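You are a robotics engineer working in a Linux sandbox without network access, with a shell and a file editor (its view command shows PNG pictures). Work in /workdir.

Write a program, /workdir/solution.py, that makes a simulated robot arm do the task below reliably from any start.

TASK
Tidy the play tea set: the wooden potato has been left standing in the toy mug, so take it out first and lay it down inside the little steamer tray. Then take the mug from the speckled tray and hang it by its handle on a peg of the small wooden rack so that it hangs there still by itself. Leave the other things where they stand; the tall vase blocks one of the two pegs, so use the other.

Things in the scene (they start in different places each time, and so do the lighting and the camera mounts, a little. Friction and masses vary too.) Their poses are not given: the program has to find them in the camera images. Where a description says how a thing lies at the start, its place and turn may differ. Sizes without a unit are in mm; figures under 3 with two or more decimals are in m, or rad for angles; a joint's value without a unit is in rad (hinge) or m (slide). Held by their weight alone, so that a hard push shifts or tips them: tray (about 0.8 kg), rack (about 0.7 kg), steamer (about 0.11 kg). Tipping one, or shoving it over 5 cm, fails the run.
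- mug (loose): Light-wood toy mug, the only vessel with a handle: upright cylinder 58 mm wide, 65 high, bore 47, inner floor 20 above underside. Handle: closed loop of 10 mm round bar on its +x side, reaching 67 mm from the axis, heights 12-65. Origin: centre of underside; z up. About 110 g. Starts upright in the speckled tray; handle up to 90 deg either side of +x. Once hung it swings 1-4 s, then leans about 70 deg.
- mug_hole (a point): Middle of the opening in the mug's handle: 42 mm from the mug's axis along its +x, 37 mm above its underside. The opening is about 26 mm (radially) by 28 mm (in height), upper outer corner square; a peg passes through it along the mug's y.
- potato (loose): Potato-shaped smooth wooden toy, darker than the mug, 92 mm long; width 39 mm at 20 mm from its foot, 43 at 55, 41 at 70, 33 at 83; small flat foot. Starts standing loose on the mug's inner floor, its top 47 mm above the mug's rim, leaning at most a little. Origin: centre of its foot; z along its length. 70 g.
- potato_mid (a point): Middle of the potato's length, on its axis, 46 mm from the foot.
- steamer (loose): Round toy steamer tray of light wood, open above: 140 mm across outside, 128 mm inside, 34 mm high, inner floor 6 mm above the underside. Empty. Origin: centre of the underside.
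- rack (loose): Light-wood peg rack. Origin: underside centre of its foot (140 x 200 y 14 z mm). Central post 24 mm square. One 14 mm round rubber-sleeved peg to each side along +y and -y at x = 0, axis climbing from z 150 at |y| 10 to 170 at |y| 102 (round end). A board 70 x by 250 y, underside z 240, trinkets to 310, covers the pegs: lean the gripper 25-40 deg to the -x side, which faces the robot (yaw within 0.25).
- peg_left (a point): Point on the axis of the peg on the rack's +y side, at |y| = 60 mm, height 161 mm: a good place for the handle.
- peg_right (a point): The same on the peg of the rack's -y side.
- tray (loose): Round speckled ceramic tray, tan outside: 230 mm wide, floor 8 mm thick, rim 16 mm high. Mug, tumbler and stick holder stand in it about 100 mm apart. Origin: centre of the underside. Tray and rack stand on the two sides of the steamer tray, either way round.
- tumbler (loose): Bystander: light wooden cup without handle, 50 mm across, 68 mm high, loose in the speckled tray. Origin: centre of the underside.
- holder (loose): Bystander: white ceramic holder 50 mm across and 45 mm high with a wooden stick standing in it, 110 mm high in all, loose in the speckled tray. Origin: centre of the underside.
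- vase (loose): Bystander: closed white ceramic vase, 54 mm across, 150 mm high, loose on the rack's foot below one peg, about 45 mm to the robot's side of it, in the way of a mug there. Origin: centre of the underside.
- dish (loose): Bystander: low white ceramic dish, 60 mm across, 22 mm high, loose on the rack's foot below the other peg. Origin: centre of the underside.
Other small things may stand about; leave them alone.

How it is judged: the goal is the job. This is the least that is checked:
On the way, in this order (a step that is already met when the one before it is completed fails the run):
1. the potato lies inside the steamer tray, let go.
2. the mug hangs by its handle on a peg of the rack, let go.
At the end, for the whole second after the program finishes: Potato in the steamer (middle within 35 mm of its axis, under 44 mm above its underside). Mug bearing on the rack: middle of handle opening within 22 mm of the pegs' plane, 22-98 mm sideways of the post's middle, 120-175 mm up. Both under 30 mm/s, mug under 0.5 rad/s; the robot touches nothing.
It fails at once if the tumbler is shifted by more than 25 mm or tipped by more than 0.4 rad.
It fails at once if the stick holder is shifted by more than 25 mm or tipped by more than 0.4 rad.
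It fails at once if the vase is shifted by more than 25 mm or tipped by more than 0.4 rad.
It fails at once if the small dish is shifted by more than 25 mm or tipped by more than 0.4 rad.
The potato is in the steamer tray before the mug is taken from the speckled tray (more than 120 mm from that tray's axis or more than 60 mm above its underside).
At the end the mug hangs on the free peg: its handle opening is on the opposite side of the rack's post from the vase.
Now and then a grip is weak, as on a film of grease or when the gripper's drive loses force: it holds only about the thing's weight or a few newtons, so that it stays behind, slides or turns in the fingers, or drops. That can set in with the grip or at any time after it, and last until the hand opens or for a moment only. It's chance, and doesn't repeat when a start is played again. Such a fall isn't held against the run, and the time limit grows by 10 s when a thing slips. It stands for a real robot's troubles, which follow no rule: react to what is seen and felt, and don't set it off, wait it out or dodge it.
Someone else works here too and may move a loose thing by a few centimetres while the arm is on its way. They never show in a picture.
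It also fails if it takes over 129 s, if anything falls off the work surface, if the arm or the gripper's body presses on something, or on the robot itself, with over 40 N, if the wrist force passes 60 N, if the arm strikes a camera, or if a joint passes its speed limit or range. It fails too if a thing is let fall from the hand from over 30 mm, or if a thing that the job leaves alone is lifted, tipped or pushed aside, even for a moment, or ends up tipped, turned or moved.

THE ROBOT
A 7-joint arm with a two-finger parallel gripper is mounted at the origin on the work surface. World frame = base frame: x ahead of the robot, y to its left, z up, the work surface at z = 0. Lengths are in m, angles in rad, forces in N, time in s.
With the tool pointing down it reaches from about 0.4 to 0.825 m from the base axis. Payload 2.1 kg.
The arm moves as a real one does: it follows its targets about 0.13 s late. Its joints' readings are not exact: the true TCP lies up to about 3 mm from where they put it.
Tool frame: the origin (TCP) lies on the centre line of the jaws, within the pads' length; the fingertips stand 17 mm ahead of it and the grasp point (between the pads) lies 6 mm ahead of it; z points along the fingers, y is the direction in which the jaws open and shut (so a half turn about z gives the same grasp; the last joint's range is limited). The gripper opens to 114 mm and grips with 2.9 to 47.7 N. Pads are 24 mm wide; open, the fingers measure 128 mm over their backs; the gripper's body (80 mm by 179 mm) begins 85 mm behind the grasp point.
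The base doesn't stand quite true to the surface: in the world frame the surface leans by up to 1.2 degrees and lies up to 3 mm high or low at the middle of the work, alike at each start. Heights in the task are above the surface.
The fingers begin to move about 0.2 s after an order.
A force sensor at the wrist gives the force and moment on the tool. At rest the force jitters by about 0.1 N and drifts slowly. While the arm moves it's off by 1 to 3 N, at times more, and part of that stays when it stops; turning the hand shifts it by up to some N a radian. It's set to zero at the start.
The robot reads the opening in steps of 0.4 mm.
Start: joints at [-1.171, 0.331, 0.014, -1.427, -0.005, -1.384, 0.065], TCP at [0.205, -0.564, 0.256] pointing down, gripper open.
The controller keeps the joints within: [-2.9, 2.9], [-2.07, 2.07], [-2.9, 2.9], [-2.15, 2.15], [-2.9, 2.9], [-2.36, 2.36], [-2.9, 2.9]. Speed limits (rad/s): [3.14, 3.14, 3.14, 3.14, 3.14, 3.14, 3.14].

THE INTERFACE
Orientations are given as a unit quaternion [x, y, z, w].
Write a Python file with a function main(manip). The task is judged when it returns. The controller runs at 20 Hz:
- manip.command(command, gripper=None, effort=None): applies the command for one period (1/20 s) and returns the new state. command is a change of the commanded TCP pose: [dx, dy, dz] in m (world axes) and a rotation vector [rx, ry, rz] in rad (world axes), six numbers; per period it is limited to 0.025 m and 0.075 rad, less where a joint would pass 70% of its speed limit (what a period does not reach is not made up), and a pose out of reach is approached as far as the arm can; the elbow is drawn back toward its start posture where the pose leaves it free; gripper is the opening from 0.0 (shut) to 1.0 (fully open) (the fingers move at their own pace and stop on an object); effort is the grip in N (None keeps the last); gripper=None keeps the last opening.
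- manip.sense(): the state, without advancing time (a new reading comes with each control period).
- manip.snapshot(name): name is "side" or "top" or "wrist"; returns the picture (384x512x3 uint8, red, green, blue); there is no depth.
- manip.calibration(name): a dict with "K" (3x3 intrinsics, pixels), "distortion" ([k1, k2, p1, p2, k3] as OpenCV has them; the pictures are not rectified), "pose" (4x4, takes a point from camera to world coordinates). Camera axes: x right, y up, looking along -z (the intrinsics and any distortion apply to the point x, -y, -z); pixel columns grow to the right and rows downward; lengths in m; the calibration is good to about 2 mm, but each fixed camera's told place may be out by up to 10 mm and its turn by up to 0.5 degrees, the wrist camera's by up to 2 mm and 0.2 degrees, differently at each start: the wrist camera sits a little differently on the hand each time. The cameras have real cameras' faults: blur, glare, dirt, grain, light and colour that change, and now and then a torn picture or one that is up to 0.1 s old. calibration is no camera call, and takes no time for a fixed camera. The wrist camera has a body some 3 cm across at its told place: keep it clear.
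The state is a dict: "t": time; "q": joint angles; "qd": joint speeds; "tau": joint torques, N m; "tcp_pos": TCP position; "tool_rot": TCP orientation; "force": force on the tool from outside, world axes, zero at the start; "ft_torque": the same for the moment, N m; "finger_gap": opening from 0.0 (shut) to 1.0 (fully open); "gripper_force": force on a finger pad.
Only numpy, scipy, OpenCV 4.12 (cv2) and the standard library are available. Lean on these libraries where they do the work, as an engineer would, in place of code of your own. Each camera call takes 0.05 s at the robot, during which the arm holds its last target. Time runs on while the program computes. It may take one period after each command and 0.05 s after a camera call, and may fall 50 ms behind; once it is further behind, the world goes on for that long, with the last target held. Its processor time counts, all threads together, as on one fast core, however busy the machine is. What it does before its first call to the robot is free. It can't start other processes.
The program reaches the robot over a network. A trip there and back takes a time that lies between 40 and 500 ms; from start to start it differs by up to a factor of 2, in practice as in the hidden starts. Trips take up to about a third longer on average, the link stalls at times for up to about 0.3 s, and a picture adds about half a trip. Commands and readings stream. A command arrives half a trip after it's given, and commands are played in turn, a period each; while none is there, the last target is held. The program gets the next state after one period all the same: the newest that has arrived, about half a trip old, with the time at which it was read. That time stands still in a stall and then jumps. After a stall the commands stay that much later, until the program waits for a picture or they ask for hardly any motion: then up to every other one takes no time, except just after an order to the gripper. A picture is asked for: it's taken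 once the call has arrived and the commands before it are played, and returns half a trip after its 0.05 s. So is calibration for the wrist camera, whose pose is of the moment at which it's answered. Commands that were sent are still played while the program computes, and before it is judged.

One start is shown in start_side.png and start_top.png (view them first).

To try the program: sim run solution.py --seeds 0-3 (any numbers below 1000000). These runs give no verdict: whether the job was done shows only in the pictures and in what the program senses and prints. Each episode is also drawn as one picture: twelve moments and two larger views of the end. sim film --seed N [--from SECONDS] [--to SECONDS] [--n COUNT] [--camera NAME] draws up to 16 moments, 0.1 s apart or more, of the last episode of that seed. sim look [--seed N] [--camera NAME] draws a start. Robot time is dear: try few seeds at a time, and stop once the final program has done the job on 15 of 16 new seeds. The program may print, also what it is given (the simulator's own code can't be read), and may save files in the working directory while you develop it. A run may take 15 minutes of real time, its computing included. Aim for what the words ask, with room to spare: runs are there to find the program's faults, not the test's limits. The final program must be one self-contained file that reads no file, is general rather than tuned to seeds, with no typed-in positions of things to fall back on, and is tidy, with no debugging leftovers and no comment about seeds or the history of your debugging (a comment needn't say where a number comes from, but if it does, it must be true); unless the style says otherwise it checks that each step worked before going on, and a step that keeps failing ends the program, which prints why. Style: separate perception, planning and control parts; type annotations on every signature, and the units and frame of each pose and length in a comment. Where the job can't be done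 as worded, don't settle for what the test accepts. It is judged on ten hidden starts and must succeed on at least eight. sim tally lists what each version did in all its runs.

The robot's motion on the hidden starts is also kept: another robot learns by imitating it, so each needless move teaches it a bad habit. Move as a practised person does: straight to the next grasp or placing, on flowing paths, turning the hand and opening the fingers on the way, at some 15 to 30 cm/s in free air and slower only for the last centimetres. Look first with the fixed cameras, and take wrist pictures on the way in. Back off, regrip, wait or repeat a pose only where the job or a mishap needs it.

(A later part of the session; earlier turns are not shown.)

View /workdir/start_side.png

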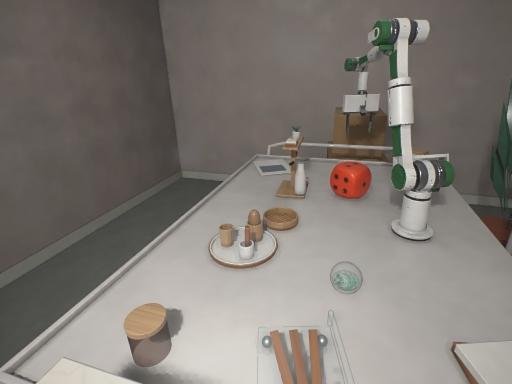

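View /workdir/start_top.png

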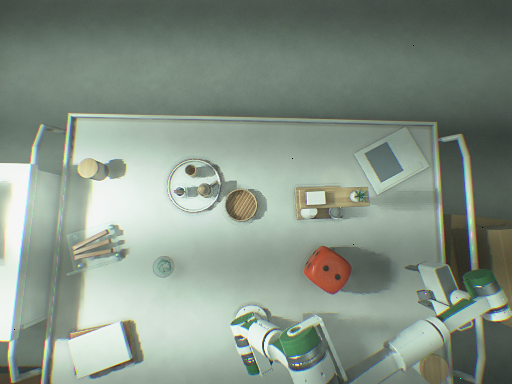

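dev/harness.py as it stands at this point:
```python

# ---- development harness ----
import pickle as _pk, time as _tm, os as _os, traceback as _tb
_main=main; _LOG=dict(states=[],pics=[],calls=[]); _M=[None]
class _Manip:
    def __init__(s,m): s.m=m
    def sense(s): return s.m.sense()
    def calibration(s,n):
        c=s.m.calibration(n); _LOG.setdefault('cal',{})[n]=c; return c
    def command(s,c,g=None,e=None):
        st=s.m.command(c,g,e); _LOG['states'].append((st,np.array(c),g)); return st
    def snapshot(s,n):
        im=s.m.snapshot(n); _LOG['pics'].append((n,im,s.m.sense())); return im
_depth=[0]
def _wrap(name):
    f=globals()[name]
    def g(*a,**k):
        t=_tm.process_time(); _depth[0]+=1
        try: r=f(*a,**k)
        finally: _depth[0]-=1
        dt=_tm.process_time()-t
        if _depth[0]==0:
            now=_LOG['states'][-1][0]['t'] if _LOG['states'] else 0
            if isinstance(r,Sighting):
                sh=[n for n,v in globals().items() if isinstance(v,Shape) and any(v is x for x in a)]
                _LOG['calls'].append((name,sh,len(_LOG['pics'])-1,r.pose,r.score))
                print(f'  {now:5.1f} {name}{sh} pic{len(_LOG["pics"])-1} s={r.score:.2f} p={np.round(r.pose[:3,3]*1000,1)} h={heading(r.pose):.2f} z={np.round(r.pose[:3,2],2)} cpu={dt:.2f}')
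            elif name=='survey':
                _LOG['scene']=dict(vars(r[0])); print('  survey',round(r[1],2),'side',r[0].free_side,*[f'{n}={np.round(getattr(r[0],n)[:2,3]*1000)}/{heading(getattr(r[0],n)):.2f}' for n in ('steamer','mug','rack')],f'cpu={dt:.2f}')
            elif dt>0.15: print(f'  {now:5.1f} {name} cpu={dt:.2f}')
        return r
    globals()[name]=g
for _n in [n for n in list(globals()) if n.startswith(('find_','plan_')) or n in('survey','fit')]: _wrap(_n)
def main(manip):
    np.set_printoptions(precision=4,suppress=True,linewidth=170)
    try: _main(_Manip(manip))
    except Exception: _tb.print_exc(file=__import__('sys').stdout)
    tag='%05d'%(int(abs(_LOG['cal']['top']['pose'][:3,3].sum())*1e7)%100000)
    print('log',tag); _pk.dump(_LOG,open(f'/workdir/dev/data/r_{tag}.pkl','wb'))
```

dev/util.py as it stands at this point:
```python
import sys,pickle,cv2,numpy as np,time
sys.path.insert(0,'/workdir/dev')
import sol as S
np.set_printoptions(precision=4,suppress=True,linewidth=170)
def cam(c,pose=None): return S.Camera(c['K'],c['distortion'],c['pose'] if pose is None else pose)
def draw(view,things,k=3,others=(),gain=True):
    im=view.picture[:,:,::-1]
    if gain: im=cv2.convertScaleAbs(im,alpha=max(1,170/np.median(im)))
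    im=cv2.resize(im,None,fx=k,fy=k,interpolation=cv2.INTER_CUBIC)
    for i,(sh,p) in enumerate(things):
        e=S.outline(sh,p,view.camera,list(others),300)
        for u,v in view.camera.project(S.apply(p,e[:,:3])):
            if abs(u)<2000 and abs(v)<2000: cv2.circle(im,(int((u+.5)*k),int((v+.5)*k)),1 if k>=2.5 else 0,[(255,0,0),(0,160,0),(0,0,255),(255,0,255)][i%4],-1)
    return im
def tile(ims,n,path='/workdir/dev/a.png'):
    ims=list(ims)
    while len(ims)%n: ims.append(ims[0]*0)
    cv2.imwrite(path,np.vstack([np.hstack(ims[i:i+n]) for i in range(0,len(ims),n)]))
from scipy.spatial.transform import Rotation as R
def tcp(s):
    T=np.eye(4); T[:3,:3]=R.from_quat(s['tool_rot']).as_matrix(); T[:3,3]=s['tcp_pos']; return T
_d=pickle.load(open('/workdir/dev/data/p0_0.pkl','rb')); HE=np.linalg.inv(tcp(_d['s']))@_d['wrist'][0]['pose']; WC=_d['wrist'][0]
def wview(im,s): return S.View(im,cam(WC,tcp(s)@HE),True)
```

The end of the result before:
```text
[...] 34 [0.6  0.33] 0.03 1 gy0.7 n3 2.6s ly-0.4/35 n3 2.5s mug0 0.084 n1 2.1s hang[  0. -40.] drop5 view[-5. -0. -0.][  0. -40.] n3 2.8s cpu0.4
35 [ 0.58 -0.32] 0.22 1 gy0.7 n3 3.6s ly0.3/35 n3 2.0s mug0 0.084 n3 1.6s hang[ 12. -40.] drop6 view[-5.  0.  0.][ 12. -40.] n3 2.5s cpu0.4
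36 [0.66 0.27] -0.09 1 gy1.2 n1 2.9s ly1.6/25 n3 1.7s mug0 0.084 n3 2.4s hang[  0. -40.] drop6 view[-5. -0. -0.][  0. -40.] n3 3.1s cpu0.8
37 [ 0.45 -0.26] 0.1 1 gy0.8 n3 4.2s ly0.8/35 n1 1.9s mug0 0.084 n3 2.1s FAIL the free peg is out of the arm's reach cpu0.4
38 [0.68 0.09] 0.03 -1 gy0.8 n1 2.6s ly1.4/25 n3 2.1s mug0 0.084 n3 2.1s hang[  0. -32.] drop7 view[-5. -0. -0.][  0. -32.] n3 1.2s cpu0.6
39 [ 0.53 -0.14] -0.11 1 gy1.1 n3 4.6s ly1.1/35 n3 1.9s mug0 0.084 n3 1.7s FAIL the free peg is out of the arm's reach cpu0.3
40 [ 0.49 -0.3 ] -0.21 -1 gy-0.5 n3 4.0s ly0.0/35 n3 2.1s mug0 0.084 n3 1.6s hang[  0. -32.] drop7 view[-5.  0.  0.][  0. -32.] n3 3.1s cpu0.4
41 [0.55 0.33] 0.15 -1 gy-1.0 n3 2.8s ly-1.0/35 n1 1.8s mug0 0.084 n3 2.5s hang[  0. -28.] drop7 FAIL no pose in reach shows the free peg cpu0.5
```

```bash
cd /workdir; for s in $(seq 42 81); do sim look --seed $s --camera top >/dev/null; done; cat > dev/t_reg.py <<'E'
from util import *
d=pickle.load(open('dev/data/p0_1.pkl','rb')); c=d['top'][0]; ref=d['top'][1]
def g(im):
    x=np.log(cv2.GaussianBlur(cv2.undistort(im,c['K'],c['distortion']).astype(np.float32).sum(2),(0,0),1)+20)
    m=np.hypot(cv2.Sobel(x,5,1,0),cv2.Sobel(x,5,0,1)); return m/(m+.4)
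G=g(ref); mask=np.zeros(G.shape,np.uint8); mask[100:380,55:455]=1; mask[135:250,115:385]=0; mask[250:,215:]=0; mask[245:300,295:360]=1; mask[300:325,228:272]=1
out=[]
for k in range(5,85):
    im=cv2.imread(f'pics/look_{k}.png')[:,:,::-1].copy(); I=g(im)
    sh,_=cv2.phaseCorrelate(G*mask,I); W=np.array([[1,0,sh[0]],[0,1,sh[1]],[0,0,1]],np.float32)
    try:
        W=np.linalg.inv(W).astype(np.float32)
        for s in (15,7,3): cc,W=cv2.findTransformECC(I,G,W,cv2.MOTION_HOMOGRAPHY,(3,60,1e-5),mask,s)
    except cv2.error: print(k,'ecc'); continue
    uv=np.array([(u,v) for u in (80,250,430) for v in (130,230,330)],float); C=cam(c)
    dirs=np.c_[(uv-c['K'][:2,2])/c['K'][0,0]*[1,-1],-np.ones(9)]@c['pose'][:3,:3].T; Pw=c['pose'][:3,3]-dirs*c['pose'][2,3]/dirs[:,2:]
    Pw+=[-.008,.004,0]
    uv2=cv2.perspectiveTransform(uv[None],np.linalg.inv(W))[0]
    _,rv,tv=cv2.solvePnP(Pw,uv2,c['K'],None); T=np.eye(4); T[:3,:3]=cv2.Rodrigues(rv)[0]; T[:3,3]=tv.ravel(); pose=np.linalg.inv(T)@np.diag([1,-1,-1,1.])
    sc,lo=S.survey(S.View(im,cam(c,pose),False)); out.append((k-3,vars(sc),pose))
    print(k-3,round(cc,2),pose[:3,3].round(2),round(lo,2),'rack',sc.rack[:2,3].round(2),round(S.heading(sc.rack),2),'st',sc.steamer[:2,3].round(2),'mug',sc.mug[:2,3].round(2))
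pickle.dump(out,open('dev/data/scenes2.pkl','wb'))
E
python3 dev/t_reg.py
```

```bash
cd /workdir; sim run dev/run.py --seeds 0-1
```

```text
2 0.91 [0.41 0.   1.27] 0.38 rack [0.62 0.28] -0.22 st [0.56 0.08] mug [ 0.61 -0.06]
3 0.88 [ 0.43 -0.01  1.28] 0.52 rack [ 0.57 -0.29] 0.04 st [0.46 0.07] mug [0.63 0.26]
4 0.89 [ 0.42 -0.03  1.28] 0.57 rack [0.59 0.18] -0.22 st [ 0.58 -0.06] mug [ 0.61 -0.32]
5 0.79 [ 0.42 -0.01  1.27] 0.48 rack [ 0.51 -0.33] -0.11 st [ 0.63 -0.06] mug [0.64 0.13]
6 0.74 [ 0.44 -0.04  1.26] 0.42 rack [0.61 0.3 ] -0.09 st [0.56 0.09] mug [ 0.65 -0.05]
7 0.95 [ 0.41 -0.02  1.26] 0.55 rack [ 0.55 -0.24] -0.14 st [0.48 0.02] mug [0.63 0.27]
8 0.85 [ 0.44 -0.01  1.26] 0.51 rack [0.56 0.22] 0.13 st [ 0.48 -0.  ] mug [ 0.62 -0.21]
9 0.8 [ 0.4  -0.01  1.27] 0.34 rack [ 0.53 -0.27] 0.13 st [0.43 0.03] mug [0.59 0.26]
10 0.94 [ 0.44 -0.02  1.28] 0.5 rack [0.61 0.19] -0.19 st [ 0.62 -0.03] mug [ 0.61 -0.22]
11 0.82 [ 0.42 -0.02  1.28] 0.3 rack [0.59 0.26] -0.25 st [ 0.45 -0.04] mug [ 0.49 -0.17]
12 0.76 [ 0.43 -0.01  1.27] 0.57 rack [ 0.63 -0.19] -0.17 st [0.47 0.06] mug [0.57 0.28]
13 0.78 [ 0.44 -0.03  1.28] 0.27 rack [ 0.63 -0.19] -0.13 st [0.47 0.02] mug [0.58 0.23]
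14 0.77 [ 0.44 -0.02  1.27] 0.49 rack [ 0.53 -0.17] 0.17 st [0.44 0.08] mug [0.59 0.3 ]
15 0.83 [ 0.41 -0.01  1.27] 0.54 rack [0.57 0.31] -0.23 st [0.53 0.1 ] mug [ 0.62 -0.13]
16 0.78 [ 0.43 -0.04  1.27] 0.42 rack [ 0.56 -0.32] -0.07 st [0.43 0.05] mug [0.49 0.21]
17 0.82 [ 0.43 -0.    1.26] 0.62 rack [0.58 0.22] -0.08 st [0.43 0.03] mug [ 0.59 -0.17]
18 0.75 [ 0.42 -0.02  1.28] 0.51 rack [ 0.56 -0.24] -0.21 st [ 0.41 -0.11] mug [0.5  0.16]
19 0.85 [ 0.43 -0.02  1.27] 0.52 rack [ 0.48 -0.31] -0.23 st [ 0.55 -0.1 ] mug [0.57 0.17]
20 0.87 [0.43 0.01 1.27] 0.55 rack [ 0.56 -0.19] 0.02 st [0.44 0.08] mug [0.48 0.32]
21 0.85 [0.43 0.   1.25] 0.51 rack [0.57 0.31] -0.21 st [0.51 0.08] mug [ 0.62 -0.14]
22 0.75 [ 0.41 -0.03  1.25] 0.43 rack [ 0.64 -0.08] 0.07 st [0.41 0.11] mug [0.44 0.36]
23 0.83 [ 0.42 -0.01  1.28] 0.54 rack [0.56 0.29] -0.21 st [0.42 0.11] mug [ 0.46 -0.13]
24 0.85 [0.42 0.01 1.26] 0.53 rack [ 0.58 -0.27] 0.01 st [ 0.49 -0.07] mug [0.5  0.11]
25 0.71 [ 0.42 -0.04  1.28] 0.4 rack [0.57 0.29] -0.07 st [0.52 0.07] mug [ 0.58 -0.21]
26 0.83 [0.43 0.   1.28] 0.53 rack [0.65 0.15] 0.1 st [ 0.44 -0.05] mug [ 0.53 -0.2 ]
27 0.92 [ 0.41 -0.    1.28] 0.51 rack [ 0.51 -0.31] -0.09 st [0.51 0.07] mug [0.55 0.34]
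28 0.82 [ 0.44 -0.02  1.28] 0.57 rack [0.54 0.33] -0.25 st [0.47 0.09] mug [ 0.55 -0.1 ]
29 0.94 [ 0.44 -0.03  1.25] 0.46 rack [0.67 0.14] -0.14 st [ 0.53 -0.06] mug [ 0.59 -0.23]
30 0.79 [ 0.42 -0.04  1.25] 0.56 rack [0.54 0.32] 0.03 st [ 0.47 -0.08] mug [ 0.5  -0.32]
31 0.9 [0.42 0.   1.28] 0.4 rack [ 0.62 -0.24] -0.01 st [ 0.47 -0.01] mug [0.55 0.15]
32 0.81 [ 0.42 -0.02  1.25] 0.43 rack [ 0.53 -0.22] -0.09 st [0.45 0.  ] mug [0.59 0.23]
33 0.85 [ 0.43 -0.02  1.24] 0.59 rack [ 0.53 -0.3 ] -0.12 st [ 0.58 -0.08] mug [0.63 0.09]
34 0.85 [0.42 0.   1.28] 0.53 rack [0.59 0.33] 0.05 st [0.58 0.11] mug [ 0.56 -0.06]
35 0.87 [ 0.43 -0.02  1.24] 0.5 rack [ 0.58 -0.31] 0.22 st [ 0.63 -0.07] mug [0.64 0.18]
36 0.84 [0.42 0.01 1.26] 0.53 rack [0.64 0.24] -0.05 st [0.47 0.05] mug [ 0.63 -0.13]
37 0.7 [0.35 0.03 1.23] 0.38 rack [ 0.46 -0.24] 0.04 st [0.45 0.07] mug [0.63 0.26]
38 0.83 [0.4  0.   1.27] 0.52 rack [0.66 0.1 ] 0.06 st [0.47 0.  ] mug [ 0.62 -0.22]
39 0.81 [ 0.42 -0.01  1.28] 0.35 rack [ 0.54 -0.15] -0.1 st [0.44 0.12] mug [0.51 0.39]
40 0.8 [ 0.42 -0.01  1.27] 0.53 rack [ 0.5  -0.29] -0.21 st [ 0.53 -0.08] mug [0.59 0.2 ]
41 0.82 [ 0.4  -0.02  1.25] 0.45 rack [0.53 0.31] 0.16 st [0.46 0.09] mug [ 0.59 -0.12]
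42 0.85 [0.4  0.01 1.26] 0.58 rack [0.56 0.26] 0.09 st [0.59 0.05] mug [ 0.61 -0.11]
43 0.83 [ 0.43 -0.03  1.24] 0.58 rack [0.69 0.15] 0.17 st [ 0.53 -0.09] mug [ 0.57 -0.36]
44 0.9 [ 0.44 -0.01  1.27] 0.42 rack [0.53 0.32] 0.22 st [0.48 0.08] mug [ 0.5  -0.17]
45 0.83 [ 0.41 -0.01  1.25] 0.51 rack [0.56 0.2 ] 0.14 st [ 0.46 -0.11] mug [ 0.48 -0.37]
46 0.85 [ 0.44 -0.02  1.28] 0.6 rack [0.61 0.32] 0.05 st [ 0.46 -0.  ] mug [ 0.48 -0.18]
47 0.8 [ 0.43 -0.03  1.25] 0.49 rack [0.62 0.23] -0.21 st [ 0.42 -0.11] mug [ 0.52 -0.38]
48 0.95 [ 0.43 -0.02  1.26] 0.58 rack [0.5  0.34] 0.08 st [ 0.44 -0.09] mug [ 0.51 -0.34]
49 0.85 [ 0.42 -0.04  1.27] 0.56 rack [0.53 0.23] 0.05 st [ 0.43 -0.02] mug [ 0.53 -0.31]
50 0.88 [ 0.45 -0.03  1.25] 0.55 rack [0.65 0.22] 0.2 st [0.46 0.  ] mug [ 0.51 -0.16]
51 0.87 [ 0.44 -0.    1.28] 0.57 rack [ 0.68 -0.15] -0.15 st [ 0.42 -0.1 ] mug [0.58 0.12]
52 0.94 [ 0.45 -0.01  1.27] 0.51 rack [ 0.6 -0.3] -0.25 st [ 0.59 -0.02] mug [0.6  0.16]
53 0.9 [ 0.44 -0.01  1.26] 0.52 rack [ 0.55 -0.28] 0.21 st [ 0.54 -0.01] mug [0.57 0.16]
54 0.92 [ 0.44 -0.01  1.27] 0.58 rack [ 0.49 -0.23] 0.03 st [0.61 0.06] mug [0.61 0.24]
55 0.85 [ 0.42 -0.01  1.28] 0.48 rack [ 0.47 -0.29] -0.14 st [ 0.57 -0.08] mug [0.67 0.09]
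56 0.89 [ 0.44 -0.03  1.28] 0.57 rack [0.61 0.19] 0.11 st [ 0.47 -0.08] mug [ 0.52 -0.33]
57 0.85 [ 0.42 -0.01  1.26] 0.57 rack [0.53 0.17] -0.08 st [ 0.54 -0.08] mug [ 0.58 -0.25]
58 0.78 [ 0.41 -0.03  1.27] 0.35 rack [ 0.7  -0.14] -0.15 st [ 0.45 -0.08] mug [0.55 0.12]
59 0.82 [0.42 0.   1.25] 0.53 rack [ 0.53 -0.28] -0.06 st [ 0.51 -0.06] mug [0.51 0.2 ]
60 0.82 [ 0.43 -0.03  1.28] 0.47 rack [ 0.6 -0.3] 0.24 st [0.47 0.1 ] mug [0.52 0.33]
61 0.82 [ 0.41 -0.02  1.26] 0.48 rack [ 0.6  -0.23] 0.1 st [0.44 0.08] mug [0.56 0.32]
62 0.84 [ 0.43 -0.01  1.29] 0.58 rack [ 0.66 -0.2 ] -0.1 st [0.43 0.07] mug [0.51 0.32]
63 0.78 [ 0.43 -0.01  1.25] 0.5 rack [ 0.55 -0.26] -0.0 st [ 0.54 -0.03] mug [0.64 0.19]
64 0.78 [ 0.42 -0.03  1.24] 0.54 rack [ 0.61 -0.16] -0.1 st [ 0.43 -0.06] mug [0.56 0.11]
65 0.76 [ 0.42 -0.02  1.25] 0.22 rack [ 0.61 -0.32] -0.13 st [0.49 0.05] mug [0.6  0.33]
66 0.77 [ 0.42 -0.01  1.26] 0.56 rack [ 0.54 -0.29] 0.06 st [0.43 0.09] mug [0.56 0.3 ]
67 0.81 [ 0.43 -0.03  1.25] 0.57 rack [ 0.56 -0.25] -0.1 st [0.51 0.03] mug [0.62 0.23]
68 0.84 [ 0.41 -0.03  1.25] 0.56 rack [0.69 0.15] 0.06 st [0.48 0.03] mug [ 0.56 -0.22]
69 0.75 [ 0.45 -0.03  1.28] 0.33 rack [0.69 0.16] 0.1 st [0.44 0.02] mug [ 0.46 -0.23]
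70 0.83 [ 0.42 -0.02  1.27] 0.51 rack [0.5  0.29] 0.23 st [ 0.54 -0.02] mug [ 0.63 -0.17]
71 0.81 [ 0.44 -0.01  1.26] 0.59 rack [0.6  0.33] 0.06 st [0.46 0.1 ] mug [ 0.55 -0.07]
72 0.78 [ 0.42 -0.02  1.25] 0.27 rack [ 0.55 -0.27] -0.2 st [ 0.55 -0.01] mug [0.57 0.16]
73 0.9 [ 0.41 -0.02  1.28] 0.56 rack [ 0.49 -0.32] 0.23 st [ 0.54 -0.08] mug [0.57 0.09]
74 0.78 [ 0.42 -0.02  1.24] 0.42 rack [ 0.51 -0.32] 0.08 st [ 0.61 -0.06] mug [0.66 0.19]
75 0.88 [ 0.44 -0.02  1.28] 0.54 rack [0.64 0.27] 0.09 st [ 0.45 -0.01] mug [ 0.53 -0.17]
76 0.73 [ 0.44 -0.02  1.25] 0.27 rack [0.62 0.27] 0.11 st [0.47 0.11] mug [ 0.59 -0.08]
77 0.8 [ 0.42 -0.02  1.28] 0.42 rack [ 0.56 -0.31] -0.08 st [0.46 0.07] mug [0.59 0.26]
78 0.71 [0.44 0.01 1.24] 0.46 rack [ 0.47 -0.29] 0.16 st [ 0.58 -0.05] mug [0.64 0.22]
79 0.89 [ 0.42 -0.02  1.25] 0.56 rack [ 0.46 -0.25] -0.24 st [0.53 0.12] mug [0.59 0.28]
80 0.87 [ 0.44 -0.01  1.28] 0.55 rack [ 0.6  -0.29] 0.06 st [0.5  0.12] mug [0.6  0.25]
81 0.78 [ 0.41 -0.01  1.27] 0.49 rack [ 0.49 -0.32] 0.05 st [0.41 0.07] mug [0.53 0.33]
```

```text
seed 0: ran (38.49 s, 2.24 s of it while the program computed)
  peaks (forces smoothed over 0.04 s; joint_speed as a share of its limit): {'wrist_N': 4.58, 'joint_speed': 0.53}
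  printed:
      survey 0.41 side 1 steamer=[516.  26.]/0.00 mug=[ 610. -166.]/0.94 rack=[591. 299.]/-0.26 cpu=0.79
        5.0 find_mug['FULL_MUG_BODY'] pic2 s=0.58 p=[ 609.1 -163.3    2.4] h=1.01 z=[ 0.   -0.01  1.  ] cpu=0.21
        5.0 find_potato_in_mug[] pic2 s=0.66 p=[ 609.2 -163.4   22.3] h=1.01 z=[ 0.01 -0.01  1.  ] cpu=0.01
    width 0.04147836885679056
       11.4 find_in_hand['POTATO'] pic3 s=0.47 p=[-48.2  -1.6  55.1] h=0.00 z=[ 0.7   0.   -0.72] cpu=0.50
       11.4 find_round['STEAMER'] pic3 s=0.57 p=[510.1  33.6  -2.3] h=0.00 z=[ 0.   -0.01  1.  ] cpu=0.12
       14.7 fit['POTATO'] pic4 s=0.59 p=[471.   60.2  24.6] h=-0.57 z=[ 0.86 -0.5   0.06] cpu=0.03
       18.8 find_mug['MUG_BODY'] pic6 s=0.53 p=[ 605.1 -165.5    2.6] h=1.02 z=[ 0.   -0.01  1.  ] cpu=0.20
    width 0.05860246609124538
       26.1 find_in_hand['MUG'] pic7 s=0.48 p=[11.9 -0.6 52.2] h=0.00 z=[-0.22 -0.   -0.98] cpu=1.89
    held [0.0115 0.     0.0517] [ 0.0119 -0.0006  0.0522] [0.0461 0.     0.0076] [ 0.0449 -0.0005  0.007 ]
       26.1 find_rack[] pic7 s=0.76 p=[582.7 308.    1.5] h=-0.28 z=[ 0.01 -0.01  1.  ] cpu=0.16
    vase 1 0.47922559499833994
    hang [ 0.5852  0.45    0.1571 -0.2806  0.2094 -0.6981] [ 0.5649  0.3801  0.1404 -0.2806  0.2094 -0.6981] [ 0.5649  0.3801  0.1354 -0.2806  0.2094 -0.6981] [ 0.5393  0.4503  0.1564 -0.2563  0.     -0.6981]
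    True
    log 66885
seed 1: ran (37.98 s, 2.09 s of it while the program computed)
  peaks (forces smoothed over 0.04 s; joint_speed as a share of its limit): {'wrist_N': 5.78, 'joint_speed': 0.55}
  printed:
      survey 0.53 side 1 steamer=[522. -66.]/0.00 mug=[631. 202.]/-0.84 rack=[ 610. -258.]/0.23 cpu=0.80
        6.5 find_mug['FULL_MUG_BODY'] pic3 s=0.53 p=[637.9 200.1   7. ] h=-0.81 z=[ 0.   -0.01  1.  ] cpu=0.19
        6.5 find_potato_in_mug[] pic3 s=0.55 p=[638.3 200.2  27. ] h=-0.81 z=[-0.01  0.    1.  ] cpu=0.02
    width 0.04033676237449357
        9.6 plan_lay cpu=0.34
       13.4 find_in_hand['POTATO'] pic4 s=0.52 p=[-41.4  -0.5  77.4] h=-0.01 z=[ 0.67 -0.01 -0.74] cpu=0.63
       13.4 find_round['STEAMER'] pic4 s=0.62 p=[529.5 -80.   -4.4] h=0.00 z=[ 0.   -0.01  1.  ] cpu=0.12
       13.4 plan_lay cpu=0.20
       16.8 fit['POTATO'] pic5 s=0.25 p=[ 516.  -126.1   13.5] h=1.27 z=[0.25 0.9  0.36] cpu=0.04
       20.5 find_mug['MUG_BODY'] pic6 s=0.53 p=[645.4 193.1   6.8] h=-0.88 z=[ 0.   -0.01  1.  ] cpu=0.20
    width 0.05860246609124538
       27.2 find_in_hand['MUG'] pic7 s=0.64 p=[ 1.9 -2.8 51.1] h=0.04 z=[ 0.01  0.01 -1.  ] cpu=0.07
    held [0.0024 0.     0.053 ] [ 0.0019 -0.0028  0.0511] [ 0.0449 -0.      0.0166] [ 0.0443 -0.0009  0.0146]
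       27.2 find_rack[] pic7 s=0.50 p=[ 615.5 -268.6   -7. ] h=0.23 z=[ 0.01 -0.01  1.  ] cpu=0.86
    vase 1 0.3052414964457027
    hang [ 0.544  -0.1502  0.1549  0.228   0.     -0.6981] [ 0.5604 -0.2211  0.1379  0.228   0.     -0.6981] [ 0.5604 -0.2211  0.1319  0.228   0.     -0.6981] [ 0.4863 -0.1482  0.157   0.2341  0.2094 -0.5934]
    True
    log 43044
seed 0 drawn, picture: /workdir/pics/film_7_0.png
seed 1 drawn, picture: /workdir/pics/film_7_1.png
2 run
```

View /workdir/pics/film_7_0.png

```bash
cd /workdir; cat > dev/show.py <<'E'
from util import *
ims=[]
for tag in sys.argv[1:]:
    tag,_,sel=tag.partition(':'); sel=[int(x) for x in sel.split(',')] if sel else None
    L=pickle.load(open(f'/workdir/dev/data/r_{tag}.pkl','rb'))
    for i,(n,im,s) in enumerate(L['pics']):
        calls=[c for c in L['calls'] if c[2]==i]
        if (sel is None and not calls and i!=len(L['pics'])-1) or (sel and i not in sel): continue
        v=wview(im,s) if n=='wrist' else S.View(im,cam(L['cal'][n]),False); th=[]
        for name,sh,_,p,sc in calls:
            shape=S.RACK if 'rack' in name else S.MUG if 'mug' in name and 'potato' not in name else S.POTATO if 'potato' in name else getattr(S,sh[0])
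            th.append((shape,tcp(s)@p if name=='find_in_hand' else p))
        o=cv2.resize(draw(v,th,2.5),(640,480),interpolation=cv2.INTER_AREA) if 0 else draw(v,th,1.25)
        cv2.putText(o,f'{tag}:{i} t={s["t"]:.1f}',(5,20),0,.6,(0,0,255),2); ims.append(o)
tile(ims,3)
E
sed -i 's/1 if k>=2.5 else 0/1/' dev/util.py; python3 dev/show.py 66885 43044
```

View /workdir/dev/a.png

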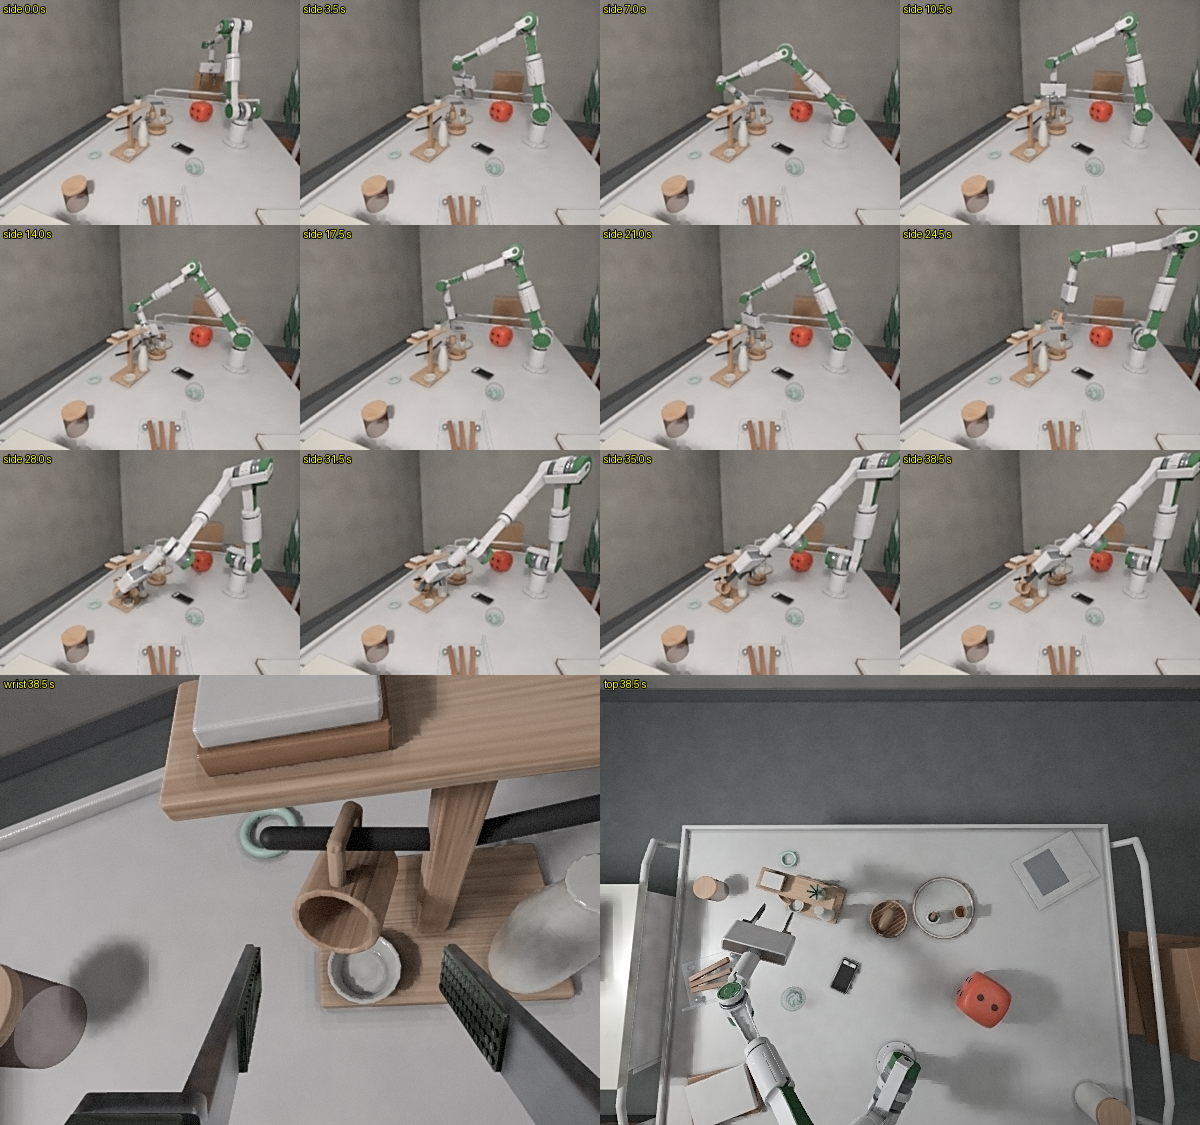

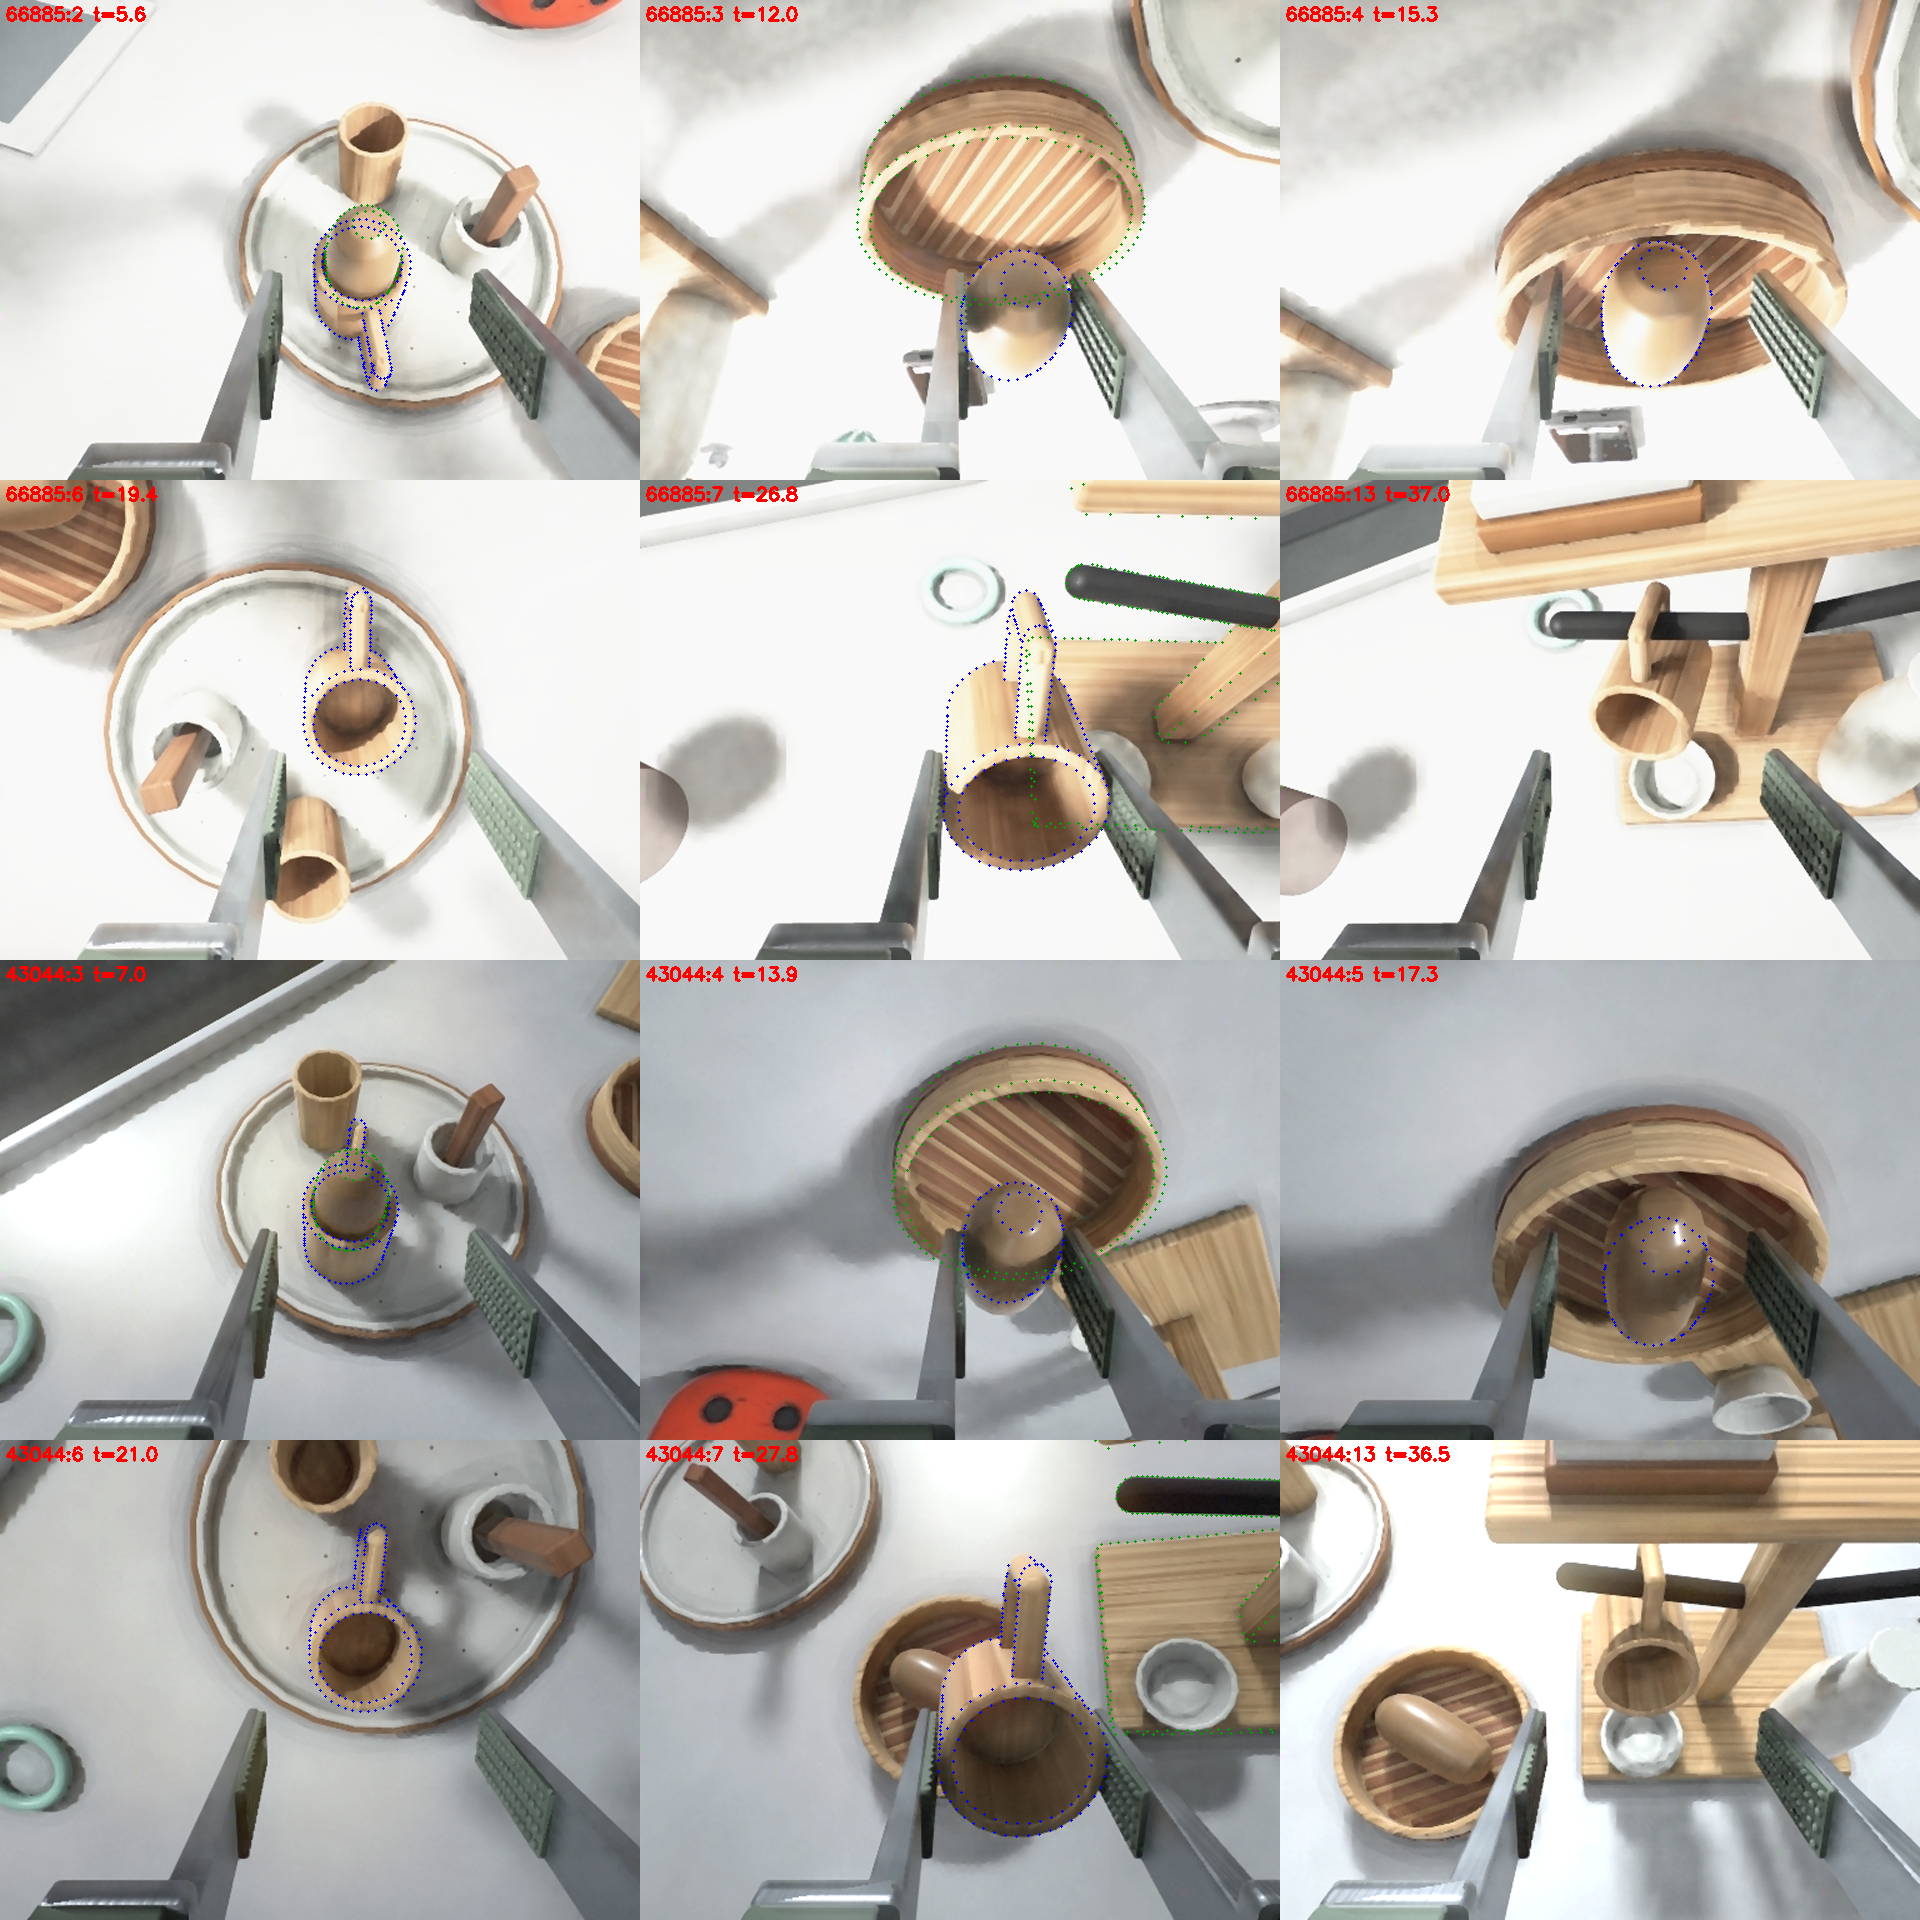

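```bash
cd /workdir; sim tally; cat > dev/t6.py <<'E'
from util import *
for tag in sys.argv[1:]:
    L=pickle.load(open(f'/workdir/dev/data/r_{tag}.pkl','rb')); prev=None
    for i,(n,im,s) in enumerate(L['pics']):
        d='' if prev is None else (round(np.linalg.norm(s['tcp_pos']-prev[1]['tcp_pos'])*1000,2), round(np.mean(cv2.absdiff(cv2.blur(im,(5,5)),cv2.blur(prev[0],(5,5))).max(2)>20),4))
        print(i,n,round(s['t'],2),round(np.abs(s['qd']).max(),3),d); prev=(im,s)
    ST=L['states']; k=[i for i,x in enumerate(ST) if x[2] is not None]
    for i in k:
        if ST[i][2]==0: print([(round(x[0]['t'],2),round(x[0]['finger_gap']*114,1),round(x[0]['gripper_force'],1)) for x in ST[i:i+22]])
    i=k[-1]
    print(np.array([np.r_[x[0]['t'],x[0]['force'],x[0]['gripper_force'],np.linalg.norm(x[1][:3])*20,x[0]['q'][2:4]] for x in ST[i-50:i+16:3]]).round(2))
E
python3 dev/t6.py 66885 43044
```

```text
version 1, dev/probe0.py: 2 runs, on seeds 0-1; peak wrist force 0 N, highest fall 0 mm, largest shift of a thing to be left alone 0 mm
version 2, dev/probe1.py: 2 runs, on seeds 0-1; peak wrist force 30 N, highest fall 0 mm, largest shift of a thing to be left alone 64 mm
version 3, dev/probe2.py: 1 runs, on seeds 0; peak wrist force 34 N, highest fall 0 mm, largest shift of a thing to be left alone 0 mm
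version 4, dev/run.py: 2 runs, on seeds 0-1; peak wrist force 6 N, highest fall 2 mm, largest shift of a thing to be left alone 8 mm
The program as it stands hasn't run.
0 top 0.76 0.002 
1 wrist 4.76 0.029 (np.float64(632.05), np.float64(0.9722))
2 wrist 5.62 0.01 (np.float64(0.61), np.float64(0.0056))
3 wrist 11.96 0.011 (np.float64(184.49), np.float64(0.6903))
4 wrist 15.32 0.018 (np.float64(57.29), np.float64(0.6363))
5 wrist 18.57 0.037 (np.float64(227.24), np.float64(0.6846))
6 wrist 19.45 0.007 (np.float64(4.13), np.float64(0.0563))
7 wrist 26.8 0.021 (np.float64(622.64), np.float64(0.682))
8 wrist 33.08 0.01 (np.float64(80.15), np.float64(0.6205))
9 wrist 33.83 0.007 (np.float64(0.22), np.float64(0.0851))
10 wrist 34.66 0.002 (np.float64(0.59), np.float64(0.0262))
11 wrist 35.52 0.003 (np.float64(0.03), np.float64(0.0007))
12 wrist 36.31 0.004 (np.float64(0.03), np.float64(0.0))
13 wrist 37.04 0.004 (np.float64(0.02), np.float64(0.0))
[(7.21, 75.0, 0.0), (7.26, 75.0, 0.0), (7.32, 75.0, 0.0), (7.37, 75.0, 0.0), (7.42, 75.0, 0.0), (7.47, 75.0, 0.0), (7.52, 75.0, 0.0), (7.57, 75.0, 0.0), (7.58, 75.0, 0.0), (7.61, 75.0, 0.0), (7.66, 75.0, 0.0), (7.75, 75.0, 0.0), (7.83, 70.4, 0.0), (7.88, 64.7, 0.0), (7.92, 59.4, 0.0), (7.97, 52.5, 0.0), (8.01, 46.8, 0.0), (8.06, 41.5, 20.1), (8.11, 41.5, 20.0), (8.14, 41.5, 20.0), (8.19, 41.5, 20.0), (8.24, 41.5, 20.0)]
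[(21.05, 71.9, 0.0), (21.1, 71.9, 0.0), (21.15, 71.9, 0.0), (21.2, 71.9, 0.0), (21.25, 71.9, 0.0), (21.31, 71.9, 0.0), (21.36, 71.9, 0.0), (21.41, 71.9, 0.0), (21.46, 71.9, 0.0), (21.5, 71.9, 0.0), (21.55, 71.9, 0.0), (21.58, 71.9, 0.0), (21.63, 70.4, 0.0), (21.68, 65.5, 0.0), (21.76, 58.6, 25.0), (21.8, 58.6, 25.0), (21.8, 58.6, 25.0), (21.85, 58.6, 25.0), (22.01, 58.6, 25.0), (22.1, 58.6, 25.0), (22.15, 58.6, 25.0), (22.15, 58.6, 25.0)]
[[25.78 -6.22 -0.57  0.87 24.97  0.02  0.5  -1.95]
 [26.01 -3.15 -0.79 -1.75 24.99  0.    0.47 -1.89]
 [27.9  -1.31 -0.58 -2.14 24.99  0.01  0.32 -1.75]
 [28.05 -1.31 -0.54 -2.08 24.99  0.06  0.32 -1.75]
 [28.17 -1.14 -0.32 -2.04 24.99  0.12  0.32 -1.75]
 [28.28 -1.61 -0.52 -2.29 24.99  0.09  0.32 -1.75]
 [28.42 -2.65 -0.74 -1.41 24.99  0.05  0.3  -1.75]
 [28.42 -2.65 -0.74 -1.41 24.99  0.05  0.3  -1.75]
 [28.79 -1.58 -1.02 -1.78 24.99  0.06  0.22 -1.76]
 [28.96 -1.39  1.26 -1.59 24.99  0.05  0.2  -1.77]
 [29.02 -1.37  2.45 -1.35 24.99  0.05  0.19 -1.78]
 [29.25 -1.18 -0.9  -1.79 24.99  0.05  0.14 -1.8 ]
 [29.38 -1.3  -0.62 -1.63 24.99  0.05  0.12 -1.82]
 [29.53 -1.67  1.6  -3.1  24.99  0.05  0.1  -1.84]
 [29.68 -1.54 -0.05 -2.38 24.99  0.04  0.07 -1.86]
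 [29.86 -1.02  0.42 -2.06 24.99  0.02  0.04 -1.88]
 [30.01 -0.84  0.02 -2.53 24.99  0.01  0.02 -1.9 ]
 [30.15 -1.87 -0.33 -1.37 24.99  0.    0.   -1.91]
 [30.15 -1.87 -0.33 -1.37 24.99  0.    0.   -1.91]
 [30.45 -1.16 -0.45 -2.17 24.99  0.   -0.04 -1.94]
 [30.61 -1.   -0.3  -1.63 24.99  0.   -0.05 -1.94]
 [30.7  -1.38  0.09 -1.62 24.99  0.   -0.06 -1.94]]
0 top 0.61 0.002 
1 wrist 5.6 0.054 (np.float64(887.08), np.float64(0.8992))
2 wrist 6.28 0.059 (np.float64(3.31), np.float64(0.0004))
3 wrist 6.99 0.03 (np.float64(1.11), np.float64(0.0))
4 wrist 13.95 0.009 (np.float64(298.38), np.float64(0.7194))
5 wrist 17.31 0.005 (np.float64(61.08), np.float64(0.5152))
6 wrist 21.01 0.015 (np.float64(297.94), np.float64(0.8249))
7 wrist 27.77 0.012 (np.float64(380.83), np.float64(0.8067))
8 wrist 33.21 0.007 (np.float64(93.46), np.float64(0.786))
9 wrist 33.89 0.002 (np.float64(0.3), np.float64(0.0441))
10 wrist 34.57 0.005 (np.float64(0.02), np.float64(0.0))
11 wrist 35.17 0.007 (np.float64(0.03), np.float64(0.0))
12 wrist 35.87 0.005 (np.float64(0.03), np.float64(0.0))
13 wrist 36.55 0.004 (np.float64(0.03), np.float64(0.0))
[(8.64, 75.0, 0.0), (8.7, 75.0, 0.0), (8.75, 75.0, 0.0), (8.79, 75.0, 0.0), (8.84, 75.0, 0.0), (8.88, 75.0, 0.0), (8.94, 75.0, 0.0), (8.99, 75.0, 0.0), (9.05, 75.0, 0.0), (9.1, 75.0, 0.0), (9.12, 75.0, 0.0), (9.17, 72.7, 0.0), (9.22, 66.6, 0.0), (9.3, 57.1, 0.0), (9.35, 50.2, 0.0), (9.4, 43.8, 0.0), (9.45, 40.3, 19.9), (9.5, 40.3, 19.9), (9.55, 40.3, 19.9), (9.79, 39.2, 19.9), (9.82, 39.2, 19.9), (9.88, 39.2, 19.9)]
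[(22.61, 84.1, 0.0), (22.66, 84.1, 0.0), (22.73, 84.1, 0.0), (22.78, 84.1, 0.0), (22.83, 84.1, 0.0), (22.88, 84.1, 0.0), (22.93, 84.1, 0.0), (22.93, 84.1, 0.0), (22.98, 84.1, 0.0), (23.07, 84.1, 0.0), (23.12, 82.6, 0.0), (23.18, 77.6, 0.0), (23.2, 74.6, 0.0), (23.22, 72.7, 0.0), (23.27, 66.2, 0.0), (23.38, 58.6, 25.0), (23.42, 58.6, 25.0), (23.48, 58.6, 25.0), (23.6, 58.6, 25.0), (23.65, 58.6, 25.0), (23.7, 58.6, 25.0), (23.73, 58.6, 25.0)]
[[27.05 -1.32  3.1   0.08 24.96  0.   -0.56 -1.97]
 [27.17 -0.12  1.71 -0.11 24.96  0.   -0.56 -1.98]
 [28.42 -0.09  1.11 -0.55 24.96  0.04 -0.54 -1.99]
 [28.54  0.01  1.02 -0.5  24.96  0.1  -0.54 -1.99]
 [28.69 -0.34  1.26 -0.58 24.96  0.14 -0.54 -1.99]
 [28.85 -0.33  0.86 -0.3  24.96  0.09 -0.54 -2.  ]
 [29.02  0.3   0.97 -0.49 24.96  0.06 -0.52 -2.01]
 [29.15 -0.75  1.3  -0.98 24.96  0.05 -0.51 -2.02]
 [29.28 -1.06  1.29 -0.79 24.96  0.05 -0.49 -2.03]
 [29.47 -0.66  2.46 -0.83 24.96  0.05 -0.48 -2.02]
 [29.62  0.19  1.48 -0.47 24.96  0.05 -0.48 -2.01]
 [29.73 -0.35  2.43 -0.55 24.96  0.05 -0.48 -2.  ]
 [29.92 -0.08  1.23 -0.02 24.96  0.05 -0.47 -1.99]
 [30.07 -0.16  2.12 -0.07 24.96  0.05 -0.47 -1.98]
 [30.2  -0.76  1.92 -1.05 24.96  0.04 -0.47 -1.97]
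 [30.37  0.48  1.82 -0.29 24.96  0.02 -0.46 -1.95]
 [30.52 -0.72  1.   -0.65 24.96  0.01 -0.45 -1.94]
 [30.66 -0.51  1.72 -0.24 24.96  0.   -0.43 -1.94]
 [30.82 -0.47  0.98 -0.3  24.96  0.   -0.42 -1.94]
 [30.97  0.08  1.61 -0.82 24.96  0.   -0.41 -1.94]
 [31.12 -0.4   1.72  0.32  0.    0.   -0.4  -1.94]
 [31.25 -0.4   1.74  0.77  0.    0.   -0.39 -1.94]]
```

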